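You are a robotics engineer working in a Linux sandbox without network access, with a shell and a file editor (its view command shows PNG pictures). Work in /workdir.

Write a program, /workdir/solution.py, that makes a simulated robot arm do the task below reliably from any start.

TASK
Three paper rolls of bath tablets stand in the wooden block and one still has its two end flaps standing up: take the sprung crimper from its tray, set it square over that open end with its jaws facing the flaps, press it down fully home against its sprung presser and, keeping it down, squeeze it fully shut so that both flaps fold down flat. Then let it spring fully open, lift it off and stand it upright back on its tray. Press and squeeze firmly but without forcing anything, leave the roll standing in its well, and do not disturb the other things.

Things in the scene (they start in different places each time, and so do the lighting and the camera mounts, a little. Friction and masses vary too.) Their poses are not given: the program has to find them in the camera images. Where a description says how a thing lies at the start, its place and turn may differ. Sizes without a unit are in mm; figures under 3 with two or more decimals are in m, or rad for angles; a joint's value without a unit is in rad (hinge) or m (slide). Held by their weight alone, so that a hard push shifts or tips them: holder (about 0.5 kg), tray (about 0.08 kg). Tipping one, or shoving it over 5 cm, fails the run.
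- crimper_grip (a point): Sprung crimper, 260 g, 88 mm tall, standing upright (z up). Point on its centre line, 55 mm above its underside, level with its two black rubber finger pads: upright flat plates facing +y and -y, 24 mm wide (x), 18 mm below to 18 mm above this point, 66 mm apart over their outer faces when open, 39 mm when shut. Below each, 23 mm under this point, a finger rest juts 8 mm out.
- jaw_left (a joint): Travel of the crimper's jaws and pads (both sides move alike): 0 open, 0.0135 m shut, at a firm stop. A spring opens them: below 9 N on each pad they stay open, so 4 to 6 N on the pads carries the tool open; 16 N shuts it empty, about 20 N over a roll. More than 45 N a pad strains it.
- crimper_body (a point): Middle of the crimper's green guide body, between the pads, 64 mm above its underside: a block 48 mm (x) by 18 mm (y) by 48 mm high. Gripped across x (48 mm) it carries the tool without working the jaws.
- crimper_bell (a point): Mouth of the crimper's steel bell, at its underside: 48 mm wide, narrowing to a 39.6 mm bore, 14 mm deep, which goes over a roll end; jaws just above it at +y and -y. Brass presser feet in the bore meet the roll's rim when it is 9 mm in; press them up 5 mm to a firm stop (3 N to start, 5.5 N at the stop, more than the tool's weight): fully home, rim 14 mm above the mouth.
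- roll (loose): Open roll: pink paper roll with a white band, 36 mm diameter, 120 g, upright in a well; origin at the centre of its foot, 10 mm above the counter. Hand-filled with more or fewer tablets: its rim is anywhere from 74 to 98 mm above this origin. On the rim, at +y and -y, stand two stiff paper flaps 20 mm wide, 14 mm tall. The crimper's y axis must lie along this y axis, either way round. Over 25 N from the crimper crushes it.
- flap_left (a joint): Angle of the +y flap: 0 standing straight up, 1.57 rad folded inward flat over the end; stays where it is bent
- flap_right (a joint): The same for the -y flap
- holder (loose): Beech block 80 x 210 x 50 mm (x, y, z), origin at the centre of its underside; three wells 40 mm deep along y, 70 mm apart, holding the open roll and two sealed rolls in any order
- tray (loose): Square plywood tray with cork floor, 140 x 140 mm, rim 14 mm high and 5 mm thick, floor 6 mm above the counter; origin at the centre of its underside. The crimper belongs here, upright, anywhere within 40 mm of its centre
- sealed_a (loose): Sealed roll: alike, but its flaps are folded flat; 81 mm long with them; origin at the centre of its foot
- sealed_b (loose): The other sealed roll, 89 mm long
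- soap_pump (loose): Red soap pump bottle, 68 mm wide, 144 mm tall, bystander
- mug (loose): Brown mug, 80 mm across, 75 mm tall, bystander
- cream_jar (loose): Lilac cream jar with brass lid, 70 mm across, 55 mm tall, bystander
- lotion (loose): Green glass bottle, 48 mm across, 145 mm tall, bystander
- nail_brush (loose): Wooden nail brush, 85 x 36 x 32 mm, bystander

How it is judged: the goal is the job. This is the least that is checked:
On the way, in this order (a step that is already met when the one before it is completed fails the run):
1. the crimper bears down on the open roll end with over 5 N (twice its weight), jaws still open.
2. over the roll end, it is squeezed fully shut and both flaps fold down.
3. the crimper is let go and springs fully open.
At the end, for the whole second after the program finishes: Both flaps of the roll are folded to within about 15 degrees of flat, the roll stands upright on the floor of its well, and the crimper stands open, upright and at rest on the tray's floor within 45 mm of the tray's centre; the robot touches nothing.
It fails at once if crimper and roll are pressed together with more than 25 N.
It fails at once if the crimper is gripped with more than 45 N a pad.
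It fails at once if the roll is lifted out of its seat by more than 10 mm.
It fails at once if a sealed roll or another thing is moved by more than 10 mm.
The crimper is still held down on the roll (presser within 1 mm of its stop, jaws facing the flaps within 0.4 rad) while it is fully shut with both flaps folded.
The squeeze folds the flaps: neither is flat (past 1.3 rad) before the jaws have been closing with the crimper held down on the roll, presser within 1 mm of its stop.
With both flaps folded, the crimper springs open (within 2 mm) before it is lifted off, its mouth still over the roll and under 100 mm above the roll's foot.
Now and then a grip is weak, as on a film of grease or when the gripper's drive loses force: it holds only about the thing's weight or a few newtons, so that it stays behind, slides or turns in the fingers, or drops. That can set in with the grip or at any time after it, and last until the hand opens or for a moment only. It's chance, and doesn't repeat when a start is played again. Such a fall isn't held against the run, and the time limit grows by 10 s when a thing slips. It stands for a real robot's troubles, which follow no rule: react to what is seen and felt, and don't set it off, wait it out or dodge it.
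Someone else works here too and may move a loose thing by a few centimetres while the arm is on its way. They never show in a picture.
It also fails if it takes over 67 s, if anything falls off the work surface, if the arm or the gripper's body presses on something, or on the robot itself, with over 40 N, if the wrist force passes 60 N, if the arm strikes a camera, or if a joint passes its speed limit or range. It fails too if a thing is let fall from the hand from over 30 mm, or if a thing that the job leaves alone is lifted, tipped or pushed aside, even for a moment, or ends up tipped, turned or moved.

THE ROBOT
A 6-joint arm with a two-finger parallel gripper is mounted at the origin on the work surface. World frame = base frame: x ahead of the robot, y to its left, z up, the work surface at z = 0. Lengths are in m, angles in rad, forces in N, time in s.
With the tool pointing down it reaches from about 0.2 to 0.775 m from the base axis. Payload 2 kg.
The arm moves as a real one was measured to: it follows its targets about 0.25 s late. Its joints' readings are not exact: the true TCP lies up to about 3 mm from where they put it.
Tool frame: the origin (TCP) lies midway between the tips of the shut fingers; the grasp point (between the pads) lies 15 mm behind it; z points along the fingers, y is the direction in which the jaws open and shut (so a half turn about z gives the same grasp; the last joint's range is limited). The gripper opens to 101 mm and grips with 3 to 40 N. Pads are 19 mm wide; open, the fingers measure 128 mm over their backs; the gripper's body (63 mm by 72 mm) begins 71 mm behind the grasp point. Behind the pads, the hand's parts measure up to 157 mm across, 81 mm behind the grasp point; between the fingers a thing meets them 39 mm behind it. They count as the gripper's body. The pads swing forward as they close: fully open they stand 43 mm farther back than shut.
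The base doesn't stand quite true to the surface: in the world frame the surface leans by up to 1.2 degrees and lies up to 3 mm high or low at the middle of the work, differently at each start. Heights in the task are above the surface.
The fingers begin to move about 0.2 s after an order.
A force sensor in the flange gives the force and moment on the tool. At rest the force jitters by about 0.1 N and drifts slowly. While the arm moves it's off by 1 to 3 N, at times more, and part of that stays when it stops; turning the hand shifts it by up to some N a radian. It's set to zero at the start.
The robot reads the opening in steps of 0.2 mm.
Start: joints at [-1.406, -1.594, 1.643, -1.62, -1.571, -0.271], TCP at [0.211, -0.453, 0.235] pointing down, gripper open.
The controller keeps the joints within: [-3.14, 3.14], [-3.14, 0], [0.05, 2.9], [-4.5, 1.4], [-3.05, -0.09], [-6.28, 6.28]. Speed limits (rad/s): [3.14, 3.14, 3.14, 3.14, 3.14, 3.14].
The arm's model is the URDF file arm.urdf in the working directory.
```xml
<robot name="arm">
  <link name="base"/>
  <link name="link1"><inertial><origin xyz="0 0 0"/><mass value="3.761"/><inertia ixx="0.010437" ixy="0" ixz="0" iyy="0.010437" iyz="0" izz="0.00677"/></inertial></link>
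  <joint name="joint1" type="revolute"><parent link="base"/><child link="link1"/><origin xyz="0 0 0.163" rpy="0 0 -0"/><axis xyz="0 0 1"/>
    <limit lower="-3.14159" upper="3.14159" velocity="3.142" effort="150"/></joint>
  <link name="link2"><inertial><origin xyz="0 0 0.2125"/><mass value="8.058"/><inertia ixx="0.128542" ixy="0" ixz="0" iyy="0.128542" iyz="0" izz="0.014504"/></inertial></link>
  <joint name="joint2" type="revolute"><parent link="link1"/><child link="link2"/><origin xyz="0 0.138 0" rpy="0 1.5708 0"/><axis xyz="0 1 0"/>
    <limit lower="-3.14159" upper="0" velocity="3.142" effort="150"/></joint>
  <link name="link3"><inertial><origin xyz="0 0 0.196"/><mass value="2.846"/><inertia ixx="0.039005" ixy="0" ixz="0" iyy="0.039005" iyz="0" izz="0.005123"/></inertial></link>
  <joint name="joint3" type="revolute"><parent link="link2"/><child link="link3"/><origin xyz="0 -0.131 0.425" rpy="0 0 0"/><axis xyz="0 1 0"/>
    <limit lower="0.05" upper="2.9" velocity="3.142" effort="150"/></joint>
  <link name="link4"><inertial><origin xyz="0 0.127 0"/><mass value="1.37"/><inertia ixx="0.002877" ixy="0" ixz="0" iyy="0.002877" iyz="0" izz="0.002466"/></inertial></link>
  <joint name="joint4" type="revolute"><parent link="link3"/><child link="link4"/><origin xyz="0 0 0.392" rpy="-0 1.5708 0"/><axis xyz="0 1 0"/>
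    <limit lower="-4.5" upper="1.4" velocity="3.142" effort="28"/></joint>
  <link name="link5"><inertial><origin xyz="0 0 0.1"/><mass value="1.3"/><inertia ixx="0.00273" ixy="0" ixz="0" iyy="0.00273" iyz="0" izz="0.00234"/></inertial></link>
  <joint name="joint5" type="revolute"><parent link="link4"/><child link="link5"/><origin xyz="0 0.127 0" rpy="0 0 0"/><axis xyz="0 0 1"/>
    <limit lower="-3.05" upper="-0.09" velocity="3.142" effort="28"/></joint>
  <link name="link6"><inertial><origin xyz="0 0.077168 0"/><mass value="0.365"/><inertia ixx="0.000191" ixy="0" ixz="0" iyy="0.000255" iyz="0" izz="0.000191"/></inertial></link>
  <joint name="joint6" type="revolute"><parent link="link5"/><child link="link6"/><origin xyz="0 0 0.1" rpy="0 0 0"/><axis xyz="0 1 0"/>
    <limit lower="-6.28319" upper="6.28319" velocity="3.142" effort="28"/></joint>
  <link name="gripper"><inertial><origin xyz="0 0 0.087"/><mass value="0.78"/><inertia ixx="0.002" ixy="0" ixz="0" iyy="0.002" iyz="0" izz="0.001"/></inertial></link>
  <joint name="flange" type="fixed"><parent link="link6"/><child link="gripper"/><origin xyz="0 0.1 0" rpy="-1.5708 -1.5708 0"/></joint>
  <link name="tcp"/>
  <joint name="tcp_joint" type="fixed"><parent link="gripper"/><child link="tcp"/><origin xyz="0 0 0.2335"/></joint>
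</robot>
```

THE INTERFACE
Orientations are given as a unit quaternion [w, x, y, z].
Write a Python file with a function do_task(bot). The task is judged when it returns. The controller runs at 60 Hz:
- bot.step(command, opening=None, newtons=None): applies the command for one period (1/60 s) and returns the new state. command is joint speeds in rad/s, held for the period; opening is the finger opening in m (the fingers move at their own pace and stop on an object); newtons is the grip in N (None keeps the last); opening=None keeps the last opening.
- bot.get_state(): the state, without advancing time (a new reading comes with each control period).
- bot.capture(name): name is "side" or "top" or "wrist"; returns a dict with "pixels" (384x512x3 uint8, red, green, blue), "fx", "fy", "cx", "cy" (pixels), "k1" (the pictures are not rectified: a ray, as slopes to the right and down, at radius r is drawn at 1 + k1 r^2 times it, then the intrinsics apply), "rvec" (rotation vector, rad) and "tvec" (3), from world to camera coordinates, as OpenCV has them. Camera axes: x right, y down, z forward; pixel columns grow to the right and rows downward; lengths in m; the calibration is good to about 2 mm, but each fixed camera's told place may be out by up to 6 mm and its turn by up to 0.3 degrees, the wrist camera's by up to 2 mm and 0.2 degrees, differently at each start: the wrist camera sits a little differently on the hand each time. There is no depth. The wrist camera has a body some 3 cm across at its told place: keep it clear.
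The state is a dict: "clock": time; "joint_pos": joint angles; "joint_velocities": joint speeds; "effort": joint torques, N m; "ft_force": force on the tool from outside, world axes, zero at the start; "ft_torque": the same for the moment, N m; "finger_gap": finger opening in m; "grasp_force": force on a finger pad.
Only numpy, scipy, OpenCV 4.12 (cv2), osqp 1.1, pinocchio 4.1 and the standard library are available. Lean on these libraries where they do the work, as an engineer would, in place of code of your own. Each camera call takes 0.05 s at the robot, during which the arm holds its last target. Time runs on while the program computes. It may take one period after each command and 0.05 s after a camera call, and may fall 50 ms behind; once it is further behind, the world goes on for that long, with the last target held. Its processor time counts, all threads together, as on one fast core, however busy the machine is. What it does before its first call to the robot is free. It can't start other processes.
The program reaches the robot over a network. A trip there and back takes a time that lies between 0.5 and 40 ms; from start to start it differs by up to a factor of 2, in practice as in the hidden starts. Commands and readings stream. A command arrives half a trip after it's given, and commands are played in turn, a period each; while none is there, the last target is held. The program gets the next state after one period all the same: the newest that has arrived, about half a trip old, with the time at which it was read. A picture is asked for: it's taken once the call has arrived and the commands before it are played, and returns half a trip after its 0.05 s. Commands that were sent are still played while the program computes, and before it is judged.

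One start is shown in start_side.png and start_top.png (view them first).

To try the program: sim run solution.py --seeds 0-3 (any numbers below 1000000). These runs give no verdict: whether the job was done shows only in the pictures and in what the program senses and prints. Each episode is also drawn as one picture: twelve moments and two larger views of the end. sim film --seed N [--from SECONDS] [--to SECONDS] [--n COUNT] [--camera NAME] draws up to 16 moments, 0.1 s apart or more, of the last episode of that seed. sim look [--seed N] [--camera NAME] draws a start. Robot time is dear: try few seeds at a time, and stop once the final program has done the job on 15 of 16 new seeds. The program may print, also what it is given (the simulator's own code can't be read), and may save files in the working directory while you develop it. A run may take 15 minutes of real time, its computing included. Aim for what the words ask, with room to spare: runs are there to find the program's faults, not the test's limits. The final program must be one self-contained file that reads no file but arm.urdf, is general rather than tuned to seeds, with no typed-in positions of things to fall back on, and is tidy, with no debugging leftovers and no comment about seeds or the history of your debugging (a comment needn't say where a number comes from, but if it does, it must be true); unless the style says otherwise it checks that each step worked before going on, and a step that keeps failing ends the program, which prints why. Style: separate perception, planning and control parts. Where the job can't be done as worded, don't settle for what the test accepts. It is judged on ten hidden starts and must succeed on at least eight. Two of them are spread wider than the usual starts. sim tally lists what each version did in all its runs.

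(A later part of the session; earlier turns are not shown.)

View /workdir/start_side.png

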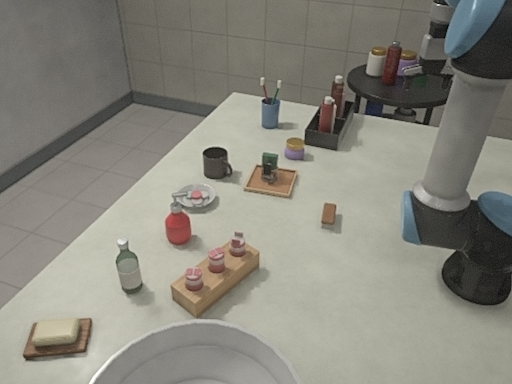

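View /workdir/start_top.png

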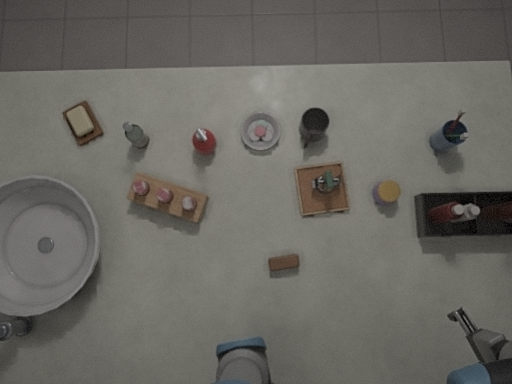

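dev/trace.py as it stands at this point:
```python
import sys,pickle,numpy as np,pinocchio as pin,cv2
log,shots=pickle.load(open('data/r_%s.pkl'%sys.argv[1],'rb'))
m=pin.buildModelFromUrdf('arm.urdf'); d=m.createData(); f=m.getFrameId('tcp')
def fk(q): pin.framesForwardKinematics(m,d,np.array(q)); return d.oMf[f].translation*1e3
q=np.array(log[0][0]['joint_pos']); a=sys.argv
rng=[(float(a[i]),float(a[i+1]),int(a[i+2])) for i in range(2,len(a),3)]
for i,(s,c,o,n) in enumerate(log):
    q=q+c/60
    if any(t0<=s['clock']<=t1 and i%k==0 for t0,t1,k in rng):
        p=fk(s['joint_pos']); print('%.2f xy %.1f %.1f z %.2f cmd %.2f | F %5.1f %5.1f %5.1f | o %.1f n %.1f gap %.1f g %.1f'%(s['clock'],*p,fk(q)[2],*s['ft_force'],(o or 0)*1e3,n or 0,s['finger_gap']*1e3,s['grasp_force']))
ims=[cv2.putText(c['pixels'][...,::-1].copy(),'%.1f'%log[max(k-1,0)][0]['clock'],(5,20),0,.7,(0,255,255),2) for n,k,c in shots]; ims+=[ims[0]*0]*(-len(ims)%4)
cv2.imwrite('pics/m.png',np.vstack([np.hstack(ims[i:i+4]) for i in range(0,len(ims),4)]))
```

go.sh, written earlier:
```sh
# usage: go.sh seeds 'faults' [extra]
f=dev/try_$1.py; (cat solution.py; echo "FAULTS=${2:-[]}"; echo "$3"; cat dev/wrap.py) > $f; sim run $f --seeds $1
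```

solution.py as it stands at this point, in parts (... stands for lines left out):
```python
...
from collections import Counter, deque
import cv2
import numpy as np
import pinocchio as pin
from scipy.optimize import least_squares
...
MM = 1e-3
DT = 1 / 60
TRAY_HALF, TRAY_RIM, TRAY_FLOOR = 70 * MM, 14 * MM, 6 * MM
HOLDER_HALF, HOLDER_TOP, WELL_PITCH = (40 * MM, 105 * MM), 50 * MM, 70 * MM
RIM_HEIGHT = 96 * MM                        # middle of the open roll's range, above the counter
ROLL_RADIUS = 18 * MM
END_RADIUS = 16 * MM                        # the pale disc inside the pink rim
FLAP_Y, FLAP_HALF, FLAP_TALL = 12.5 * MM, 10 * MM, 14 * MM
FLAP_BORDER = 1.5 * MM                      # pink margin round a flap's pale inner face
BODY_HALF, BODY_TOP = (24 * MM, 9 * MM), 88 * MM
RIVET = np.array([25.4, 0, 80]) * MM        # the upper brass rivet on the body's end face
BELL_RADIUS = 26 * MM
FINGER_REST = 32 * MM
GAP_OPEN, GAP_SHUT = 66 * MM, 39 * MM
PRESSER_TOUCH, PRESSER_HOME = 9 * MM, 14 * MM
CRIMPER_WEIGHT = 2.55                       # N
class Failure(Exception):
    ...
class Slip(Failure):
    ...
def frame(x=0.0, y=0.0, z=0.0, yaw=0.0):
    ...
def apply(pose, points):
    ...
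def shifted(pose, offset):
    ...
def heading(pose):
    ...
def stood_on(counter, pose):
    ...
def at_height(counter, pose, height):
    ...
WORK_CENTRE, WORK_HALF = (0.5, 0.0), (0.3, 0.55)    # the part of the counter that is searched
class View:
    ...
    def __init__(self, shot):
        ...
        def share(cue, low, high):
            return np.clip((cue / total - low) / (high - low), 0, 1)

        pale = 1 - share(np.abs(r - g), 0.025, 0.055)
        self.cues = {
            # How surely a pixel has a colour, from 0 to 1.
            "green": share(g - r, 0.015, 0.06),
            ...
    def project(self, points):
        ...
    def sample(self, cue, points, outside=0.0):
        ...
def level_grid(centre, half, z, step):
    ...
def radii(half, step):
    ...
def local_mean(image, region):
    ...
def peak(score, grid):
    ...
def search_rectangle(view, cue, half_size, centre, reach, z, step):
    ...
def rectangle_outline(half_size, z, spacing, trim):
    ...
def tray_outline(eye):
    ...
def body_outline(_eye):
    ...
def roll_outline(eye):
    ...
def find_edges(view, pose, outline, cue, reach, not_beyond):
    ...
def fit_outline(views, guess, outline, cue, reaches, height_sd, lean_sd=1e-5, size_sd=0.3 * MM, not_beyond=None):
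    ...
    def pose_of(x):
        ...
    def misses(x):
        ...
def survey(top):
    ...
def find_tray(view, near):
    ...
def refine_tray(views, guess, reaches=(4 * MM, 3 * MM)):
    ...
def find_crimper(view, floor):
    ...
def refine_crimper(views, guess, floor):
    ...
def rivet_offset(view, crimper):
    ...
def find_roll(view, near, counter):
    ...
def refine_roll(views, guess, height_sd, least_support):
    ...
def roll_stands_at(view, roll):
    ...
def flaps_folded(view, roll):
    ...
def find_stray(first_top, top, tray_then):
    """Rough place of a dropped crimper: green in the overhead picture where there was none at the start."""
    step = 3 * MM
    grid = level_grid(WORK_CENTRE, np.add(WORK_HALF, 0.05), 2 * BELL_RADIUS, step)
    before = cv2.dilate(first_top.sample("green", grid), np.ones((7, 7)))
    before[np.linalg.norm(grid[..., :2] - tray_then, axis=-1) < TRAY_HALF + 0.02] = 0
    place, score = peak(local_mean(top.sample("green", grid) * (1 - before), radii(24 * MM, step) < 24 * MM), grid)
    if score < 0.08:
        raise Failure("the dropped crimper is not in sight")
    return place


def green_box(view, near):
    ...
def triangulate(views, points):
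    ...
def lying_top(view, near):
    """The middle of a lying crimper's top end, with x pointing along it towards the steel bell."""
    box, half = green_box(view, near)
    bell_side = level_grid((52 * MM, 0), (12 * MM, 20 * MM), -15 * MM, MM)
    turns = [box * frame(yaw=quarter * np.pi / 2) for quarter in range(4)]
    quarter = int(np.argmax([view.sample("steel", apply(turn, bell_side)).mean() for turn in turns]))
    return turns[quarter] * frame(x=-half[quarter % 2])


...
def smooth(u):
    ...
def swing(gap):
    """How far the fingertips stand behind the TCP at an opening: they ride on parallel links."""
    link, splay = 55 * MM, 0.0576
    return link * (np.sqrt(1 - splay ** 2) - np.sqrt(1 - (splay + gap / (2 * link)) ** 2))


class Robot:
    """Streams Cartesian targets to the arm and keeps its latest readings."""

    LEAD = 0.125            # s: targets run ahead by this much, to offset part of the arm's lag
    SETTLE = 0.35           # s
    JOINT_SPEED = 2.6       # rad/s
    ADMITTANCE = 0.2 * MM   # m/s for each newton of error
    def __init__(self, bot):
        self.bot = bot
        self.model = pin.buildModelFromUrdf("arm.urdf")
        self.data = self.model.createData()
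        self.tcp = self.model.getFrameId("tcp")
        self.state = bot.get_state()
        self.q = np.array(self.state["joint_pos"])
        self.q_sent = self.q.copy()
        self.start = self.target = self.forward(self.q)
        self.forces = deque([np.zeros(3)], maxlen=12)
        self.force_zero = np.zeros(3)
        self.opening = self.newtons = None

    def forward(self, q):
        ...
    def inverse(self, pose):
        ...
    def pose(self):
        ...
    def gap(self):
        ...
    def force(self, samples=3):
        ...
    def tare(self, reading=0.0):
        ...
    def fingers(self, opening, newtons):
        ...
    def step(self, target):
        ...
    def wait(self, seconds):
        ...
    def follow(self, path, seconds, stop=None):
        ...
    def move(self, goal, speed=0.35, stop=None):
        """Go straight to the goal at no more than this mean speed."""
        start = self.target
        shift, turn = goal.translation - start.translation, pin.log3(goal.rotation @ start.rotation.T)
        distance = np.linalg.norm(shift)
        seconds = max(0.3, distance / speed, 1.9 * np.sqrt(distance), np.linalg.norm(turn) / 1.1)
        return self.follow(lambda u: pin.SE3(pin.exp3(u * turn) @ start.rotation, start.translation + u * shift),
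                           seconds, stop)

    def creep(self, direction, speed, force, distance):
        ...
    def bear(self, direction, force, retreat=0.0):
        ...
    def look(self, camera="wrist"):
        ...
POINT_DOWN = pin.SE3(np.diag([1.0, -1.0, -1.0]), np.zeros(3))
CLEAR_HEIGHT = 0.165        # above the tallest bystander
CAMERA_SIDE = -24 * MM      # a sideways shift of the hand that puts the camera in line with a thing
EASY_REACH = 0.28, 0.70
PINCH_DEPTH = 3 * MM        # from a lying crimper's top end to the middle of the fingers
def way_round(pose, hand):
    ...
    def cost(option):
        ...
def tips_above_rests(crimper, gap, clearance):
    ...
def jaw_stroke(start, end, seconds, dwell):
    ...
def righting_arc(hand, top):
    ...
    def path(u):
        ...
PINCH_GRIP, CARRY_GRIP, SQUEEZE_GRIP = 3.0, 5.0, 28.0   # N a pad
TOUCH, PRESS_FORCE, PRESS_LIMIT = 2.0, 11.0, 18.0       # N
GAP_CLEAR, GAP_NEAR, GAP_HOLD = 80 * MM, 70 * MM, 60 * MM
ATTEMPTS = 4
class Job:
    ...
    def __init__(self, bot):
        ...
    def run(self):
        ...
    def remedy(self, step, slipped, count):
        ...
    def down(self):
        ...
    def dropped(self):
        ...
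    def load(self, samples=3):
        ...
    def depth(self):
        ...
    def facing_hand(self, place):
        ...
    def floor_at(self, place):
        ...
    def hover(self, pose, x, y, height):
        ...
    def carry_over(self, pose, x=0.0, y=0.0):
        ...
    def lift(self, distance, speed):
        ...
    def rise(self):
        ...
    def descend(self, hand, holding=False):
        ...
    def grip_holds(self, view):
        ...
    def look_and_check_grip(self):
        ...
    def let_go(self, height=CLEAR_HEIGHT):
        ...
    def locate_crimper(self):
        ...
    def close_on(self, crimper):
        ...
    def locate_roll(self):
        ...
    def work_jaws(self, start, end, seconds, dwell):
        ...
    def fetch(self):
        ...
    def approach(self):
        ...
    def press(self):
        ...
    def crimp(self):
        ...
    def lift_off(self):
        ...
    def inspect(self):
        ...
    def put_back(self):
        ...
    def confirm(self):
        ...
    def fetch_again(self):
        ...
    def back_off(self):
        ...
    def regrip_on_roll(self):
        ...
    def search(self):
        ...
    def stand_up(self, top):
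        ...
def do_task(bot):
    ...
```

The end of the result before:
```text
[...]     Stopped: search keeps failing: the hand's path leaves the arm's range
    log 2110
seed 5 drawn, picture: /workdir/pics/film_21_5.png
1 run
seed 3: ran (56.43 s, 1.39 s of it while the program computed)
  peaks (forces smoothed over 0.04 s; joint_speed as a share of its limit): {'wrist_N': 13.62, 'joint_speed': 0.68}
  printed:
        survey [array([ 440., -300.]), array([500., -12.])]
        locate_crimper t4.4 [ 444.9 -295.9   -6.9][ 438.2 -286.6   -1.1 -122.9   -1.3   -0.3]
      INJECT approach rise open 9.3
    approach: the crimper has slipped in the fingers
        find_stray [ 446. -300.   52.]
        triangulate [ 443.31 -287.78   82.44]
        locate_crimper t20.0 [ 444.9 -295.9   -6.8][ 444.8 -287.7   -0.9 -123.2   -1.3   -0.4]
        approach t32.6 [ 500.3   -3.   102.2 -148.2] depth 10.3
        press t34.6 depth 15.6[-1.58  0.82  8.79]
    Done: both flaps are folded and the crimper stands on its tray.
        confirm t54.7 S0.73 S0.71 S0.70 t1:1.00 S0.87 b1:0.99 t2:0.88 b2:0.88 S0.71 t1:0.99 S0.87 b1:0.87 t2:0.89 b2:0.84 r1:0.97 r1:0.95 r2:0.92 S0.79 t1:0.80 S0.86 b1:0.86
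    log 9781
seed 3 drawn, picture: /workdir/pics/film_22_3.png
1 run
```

```bash
cd /workdir; python - <<'E'
import pickle,cv2,numpy as np,sys
import solution as S
log,shots=pickle.load(open('data/r_2110.pkl','rb'))
T=[s[2] for s in shots if s[0]=='top']; print(len(T))
ims=[np.hstack([c['pixels'][...,::-1],(S.View(c).cues['green'][...,None]*[255,255,255]).astype(np.uint8)]) for c in T]
cv2.imwrite('pics/m.png',cv2.resize(np.vstack(ims),None,fx=1.6,fy=1.6))
E
```

View /workdir/pics/m.png

View /workdir/pics/film_21_5.png

```text
2
```

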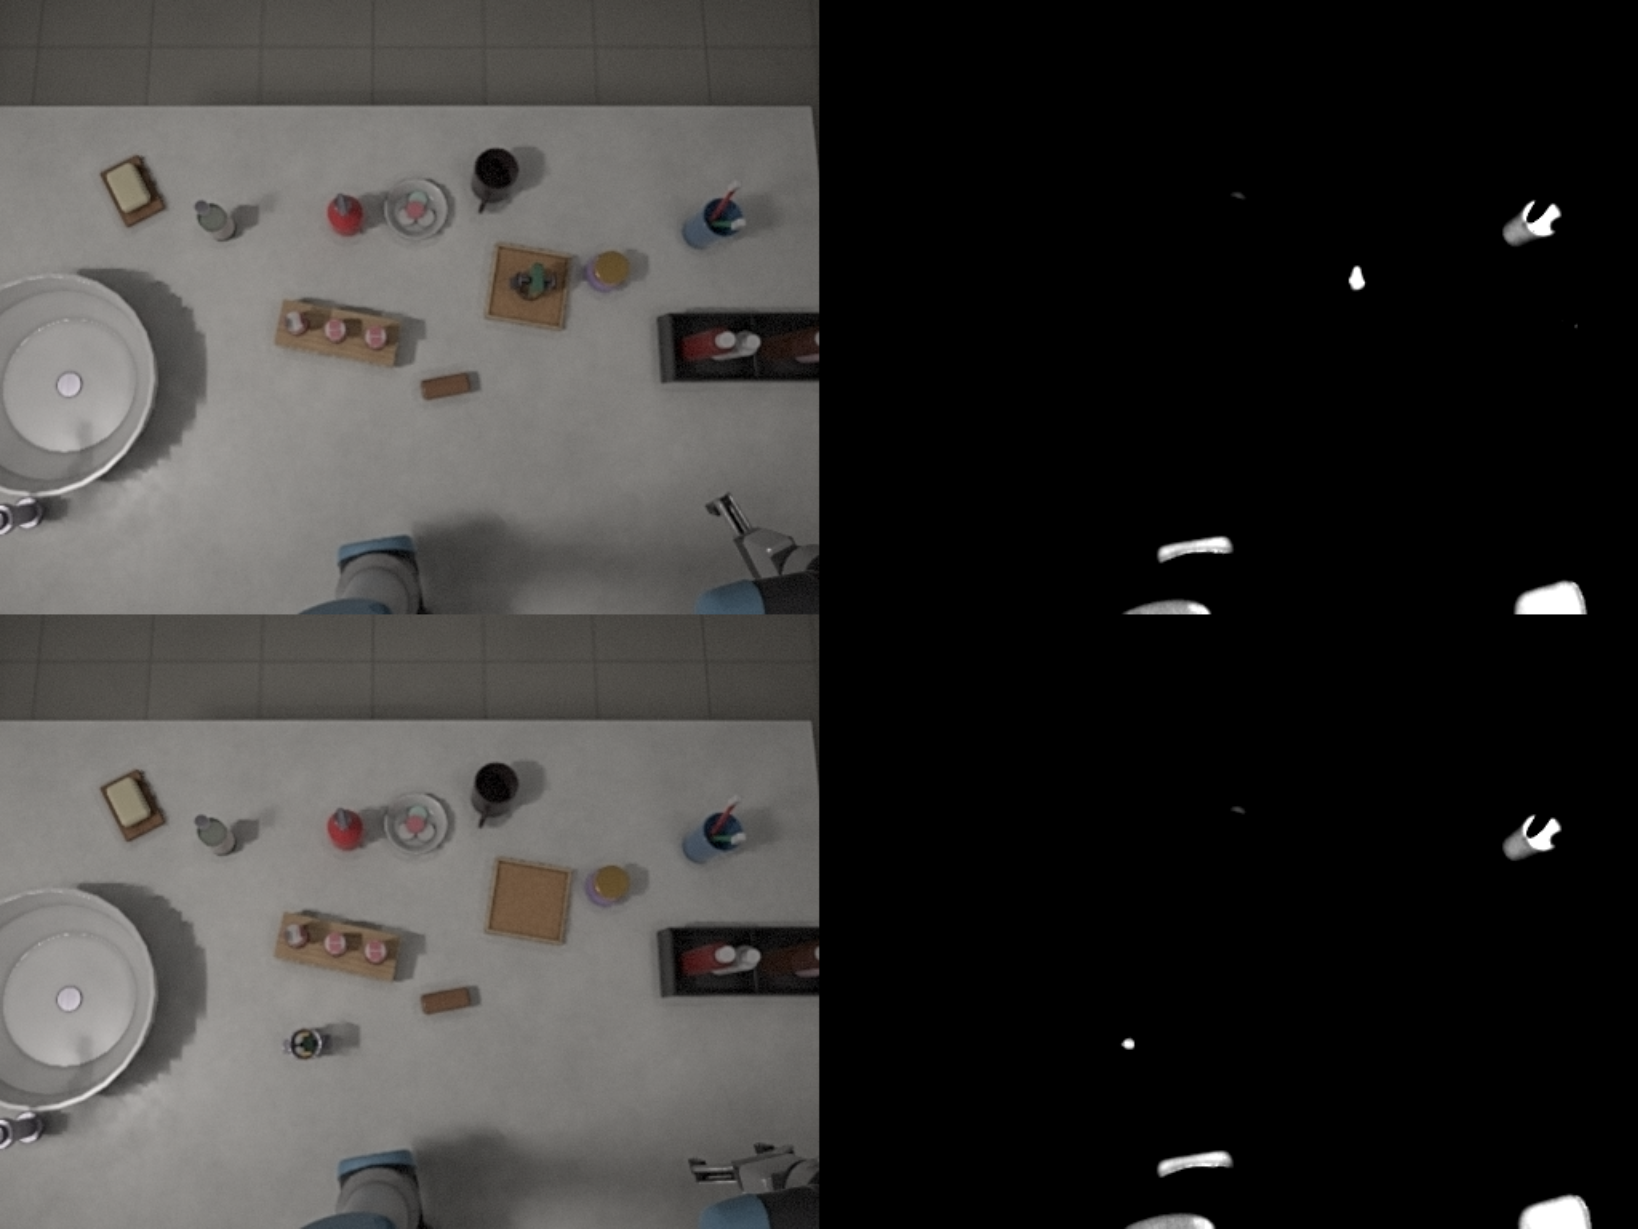

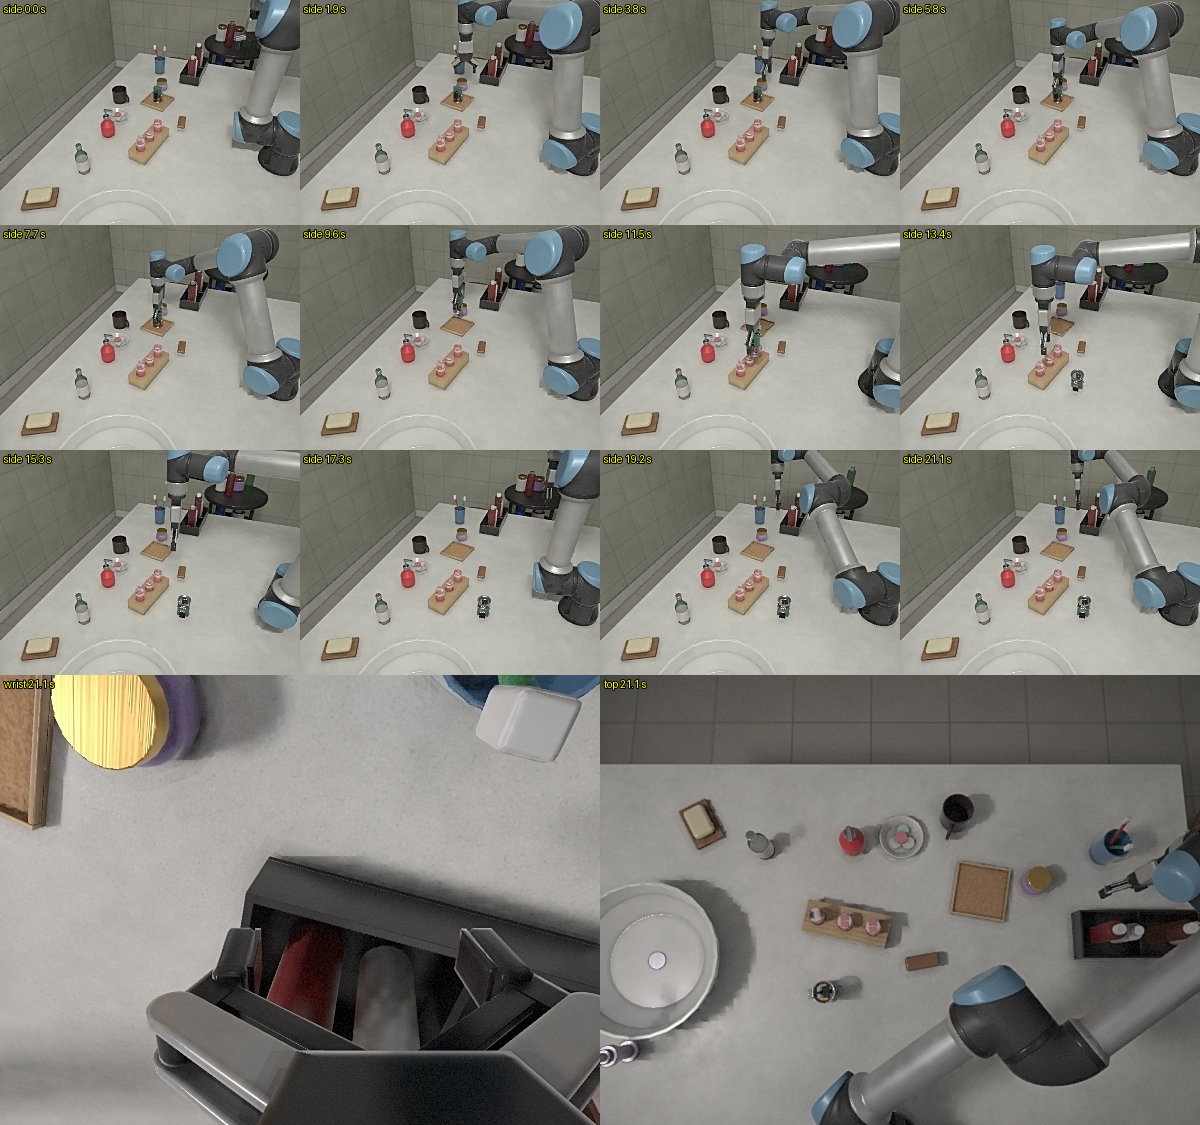

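```bash
cd /workdir; python - <<'E'
s=open('solution.py').read()
s=s.replace('"green": share(g - r, 0.015, 0.06),','"green": share(g - r, 0.015, 0.06) * share(g - b, -0.02, 0.01),')
s=s.replace('''    place, score = peak(local_mean(top.sample("green", grid) * (1 - before), radii(24 * MM, step) < 24 * MM), grid)
    if score < 0.08:''','''    new = np.maximum(top.sample("green", grid) - before, 0)
    place, score = peak(local_mean(new, radii(24 * MM, step) < 24 * MM), grid)
    if score < 0.06:''')
s=s.replace('''    box, half = green_box(view, near)
    bell_side''','''    box, half = green_box(view, near)
    if abs(half.max() - BODY_HALF[0]) > 8 * MM:
        raise Failure("the dropped crimper neither stands upright nor lies on its side")
    bell_side''')
s=s.replace('''        start = self.target
        shift''','''        if not self.REACH[0] < np.linalg.norm(goal.translation[:2]) < self.REACH[1]:
            raise Failure("the place is out of the arm's reach")
        start = self.target
        shift''').replace('''    ADMITTANCE = 0.2''','''    REACH = 0.19, 0.80      # m from the base axis
    ADMITTANCE = 0.2''')
open('solution.py','w').write(s)
E
X="
_su=Job.stand_up
def _s(self,top):
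    r=_su(self,top); self.robot.look(); self.robot.look('side'); raise SystemError('end of test')
Job.stand_up=_s"
bash dev/go.sh 12-14 "[('locate_roll',0.8,'open',.35)]" "$X" | grep -v '^ *File\|\^\^\|^ *$'
```

```text
seed 12: ran (29.39 s, 0.88 s of it while the program computed)
  peaks (forces smoothed over 0.04 s; joint_speed as a share of its limit): {'wrist_N': 8.54, 'joint_speed': 0.8}
  printed:
        survey [array([ 440., -114.]), array([584., 150.])]
        locate_crimper t4.1 [ 442.1 -122.     1. ][ 436.7 -128.7    6.8  -37.    -0.8    0.1]
      INJECT locate_roll open 10.6
    approach: the crimper has slipped in the fingers
        find_stray [308. 174.  52.]
        triangulate [304.   174.31  31.06]
        lying_top [ 326.7  181.8   43.6 -161.6    0.     0. ]
        lying_top [ 326.5  182.3   43.3 -162.9    0.     0. ]
    Traceback (most recent call last):
    SystemError: end of test
    log 8112
seed 13: ran (29.17 s, 0.73 s of it while the program computed)
  peaks (forces smoothed over 0.04 s; joint_speed as a share of its limit): {'wrist_N': 10.52, 'joint_speed': 0.71}
  printed:
        survey [array([ 530., -162.]), array([620.,  87.])]
        locate_crimper t3.9 [ 521.2 -167.9    1.1][ 533.4 -173.6    6.8  -48.6    0.3   -0.2]
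      INJECT locate_roll open 10.5
    approach: the crimper has slipped in the fingers
        find_stray [401. 141.  52.]
        triangulate [391.8  139.92  33.31]
        lying_top [ 411.1  154.1   47.7 -141.3    0.     0. ]
        lying_top [ 411.9  156.7   47.8 -140.7    0.     0. ]
    Traceback (most recent call last):
    SystemError: end of test
    log 8662
seed 14: stopped at 26.01 s: the force at the wrist passed 60 N (26.01 s, 1.23 s of it while the program computed)
  peaks (forces smoothed over 0.04 s; joint_speed as a share of its limit): {'wrist_N': 60.47, 'joint_speed': 0.71}
  printed:
        survey [array([ 446., -354.]), array([620.,  60.])]
        locate_crimper t4.8 [ 446.1 -360.6    1.1][ 440.5 -356.4    6.9   -2.2   -0.4    0. ]
      INJECT locate_roll open 11.1
    approach: the crimper has slipped in the fingers
        find_stray [545. 336.  52.]
        triangulate [541.82 339.75  18.9 ]
        lying_top [542.1 318.8  46.5  90.    0.    0. ]
        lying_top [541.6 319.8  46.5  90.    0.    0. ]
seed 12 drawn, picture: /workdir/pics/film_25_12.png
seed 13 drawn, picture: /workdir/pics/film_25_13.png
seed 14 drawn, picture: /workdir/pics/film_25_14.png
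3 run
```

```bash
cd /workdir; python - <<'E'
import pickle,cv2,numpy as np
rows=[]
for k in ('8112','8662'):
    log,shots=pickle.load(open(f'data/r_{k}.pkl','rb'))
    rows.append(np.hstack([shots[i][2]['pixels'] for i in (-5,-3,-2,-1)])[...,::-1])
cv2.imwrite('pics/m1.png',np.vstack(rows))
E
python dev/trace.py 8112 20.5 27 12; sim film --seed 14 --from 19 --to 26 --n 12 --camera wrist
```

View /workdir/pics/m1.png

View /workdir/pics/film_25_14.png

```text
20.55 xy 323.0 181.6 z 99.38 cmd 86.51 | F   0.6  -0.4   0.5 | o 80.0 n 5.0 gap 80.0 g 0.0
20.75 xy 323.3 181.5 z 88.59 cmd 59.67 | F   0.6  -1.4   1.0 | o 80.0 n 5.0 gap 80.0 g 0.0
20.95 xy 323.5 181.5 z 65.91 cmd 30.94 | F   0.8  -0.4   0.8 | o 80.0 n 5.0 gap 80.0 g 0.0
21.15 xy 323.8 181.4 z 39.15 cmd 12.25 | F  -0.4  -0.3   0.5 | o 80.0 n 5.0 gap 80.0 g 0.0
21.35 xy 323.9 181.3 z 19.04 cmd 8.72 | F   0.6  -0.3   1.0 | o 80.0 n 5.0 gap 80.0 g 0.0
21.55 xy 323.9 181.3 z 11.41 cmd 10.88 | F   0.5  -0.9   0.1 | o 0.0 n 3.0 gap 80.0 g 0.0
21.75 xy 324.1 181.3 z 10.83 cmd 10.88 | F   0.7  -0.8   0.2 | o 0.0 n 3.0 gap 77.1 g 0.0
21.95 xy 324.1 181.3 z 10.86 cmd 10.88 | F   0.6  -0.8   0.3 | o 0.0 n 3.0 gap 51.9 g 0.0
22.15 xy 324.2 181.3 z 10.94 cmd 10.88 | F   0.8  -1.5   1.6 | o 0.0 n 3.0 gap 29.4 g 2.5
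22.35 xy 324.1 181.3 z 10.94 cmd 10.88 | F   0.7  -1.4   1.7 | o 0.0 n 3.0 gap 29.4 g 2.4
22.55 xy 324.2 181.3 z 10.96 cmd 10.94 | F   0.7  -1.4   1.5 | o 0.0 n 3.0 gap 29.4 g 2.4
22.75 xy 324.1 181.2 z 11.14 cmd 13.59 | F   0.7  -1.4   1.2 | o 0.0 n 3.0 gap 29.1 g 2.4
22.95 xy 323.4 181.0 z 13.38 cmd 20.99 | F   1.0  -1.2   0.4 | o 0.0 n 3.0 gap 24.2 g 2.1
23.15 xy 320.9 180.4 z 19.44 cmd 32.85 | F   0.4  -0.6  -2.0 | o 0.0 n 3.0 gap 17.8 g 2.9
23.35 xy 315.8 178.9 z 29.91 cmd 47.18 | F   0.9  -0.7  -1.4 | o 0.0 n 3.0 gap 17.8 g 2.9
23.55 xy 306.9 176.2 z 43.30 cmd 60.87 | F   1.3  -0.1  -2.7 | o 0.0 n 3.0 gap 17.8 g 2.9
23.75 xy 293.5 172.2 z 56.87 cmd 70.94 | F   1.1  -0.9  -2.1 | o 0.0 n 3.0 gap 17.8 g 3.0
23.95 xy 276.7 167.1 z 67.68 cmd 76.02 | F   1.0  -0.5  -2.4 | o 0.0 n 3.0 gap 17.8 g 3.0
24.15 xy 259.0 161.7 z 74.16 cmd 76.82 | F   0.2  -0.1  -2.1 | o 0.0 n 3.0 gap 17.8 g 3.0
24.35 xy 242.9 156.8 z 76.24 cmd 75.46 | F   0.7  -0.9  -1.6 | o 0.0 n 3.0 gap 17.8 g 3.0
24.55 xy 230.9 153.0 z 75.67 cmd 73.99 | F   0.6  -0.1  -2.1 | o 0.0 n 3.0 gap 17.8 g 3.0
24.75 xy 223.5 150.8 z 74.39 cmd 73.43 | F   0.8  -0.1  -1.6 | o 0.0 n 3.0 gap 17.8 g 3.0
24.95 xy 220.4 149.8 z 73.58 cmd 73.55 | F   1.0  -0.3  -2.5 | o 0.0 n 3.0 gap 17.8 g 3.0
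25.15 xy 219.9 149.6 z 73.44 cmd 73.57 | F   0.8  -0.6  -2.6 | o 0.0 n 3.0 gap 17.8 g 3.0
25.35 xy 219.9 149.6 z 73.44 cmd 73.57 | F   1.0  -0.6  -2.6 | o 0.0 n 3.0 gap 17.8 g 3.0
25.55 xy 219.9 149.7 z 73.44 cmd 72.17 | F   0.8  -0.5  -2.3 | o 0.0 n 3.0 gap 17.8 g 3.0
25.75 xy 219.9 149.6 z 72.49 cmd 70.57 | F   0.7  -0.6  -2.5 | o 0.0 n 3.0 gap 17.8 g 3.0
25.95 xy 219.9 149.6 z 70.91 cmd 68.97 | F   0.5  -0.3  -2.2 | o 0.0 n 3.0 gap 17.8 g 3.0
26.15 xy 220.3 149.7 z 69.57 cmd 68.64 | F   1.5   0.0   5.9 | o 80.0 n 5.0 gap 17.8 g 4.0
26.35 xy 220.7 149.8 z 69.16 cmd 68.64 | F  -0.0  -0.5  -0.0 | o 80.0 n 5.0 gap 19.0 g 0.0
26.55 xy 220.1 149.6 z 68.64 cmd 68.64 | F   0.5  -0.9   0.8 | o 80.0 n 5.0 gap 44.0 g 0.0
26.75 xy 220.0 149.6 z 68.76 cmd 88.90 | F   0.7  -1.0   0.3 | o 80.0 n 5.0 gap 69.4 g 0.0
26.95 xy 219.5 149.7 z 87.73 cmd 155.06 | F   1.1  -0.8  -0.6 | o 80.0 n 5.0 gap 80.0 g 0.0
picture: /workdir/pics/part_0_14.png
```

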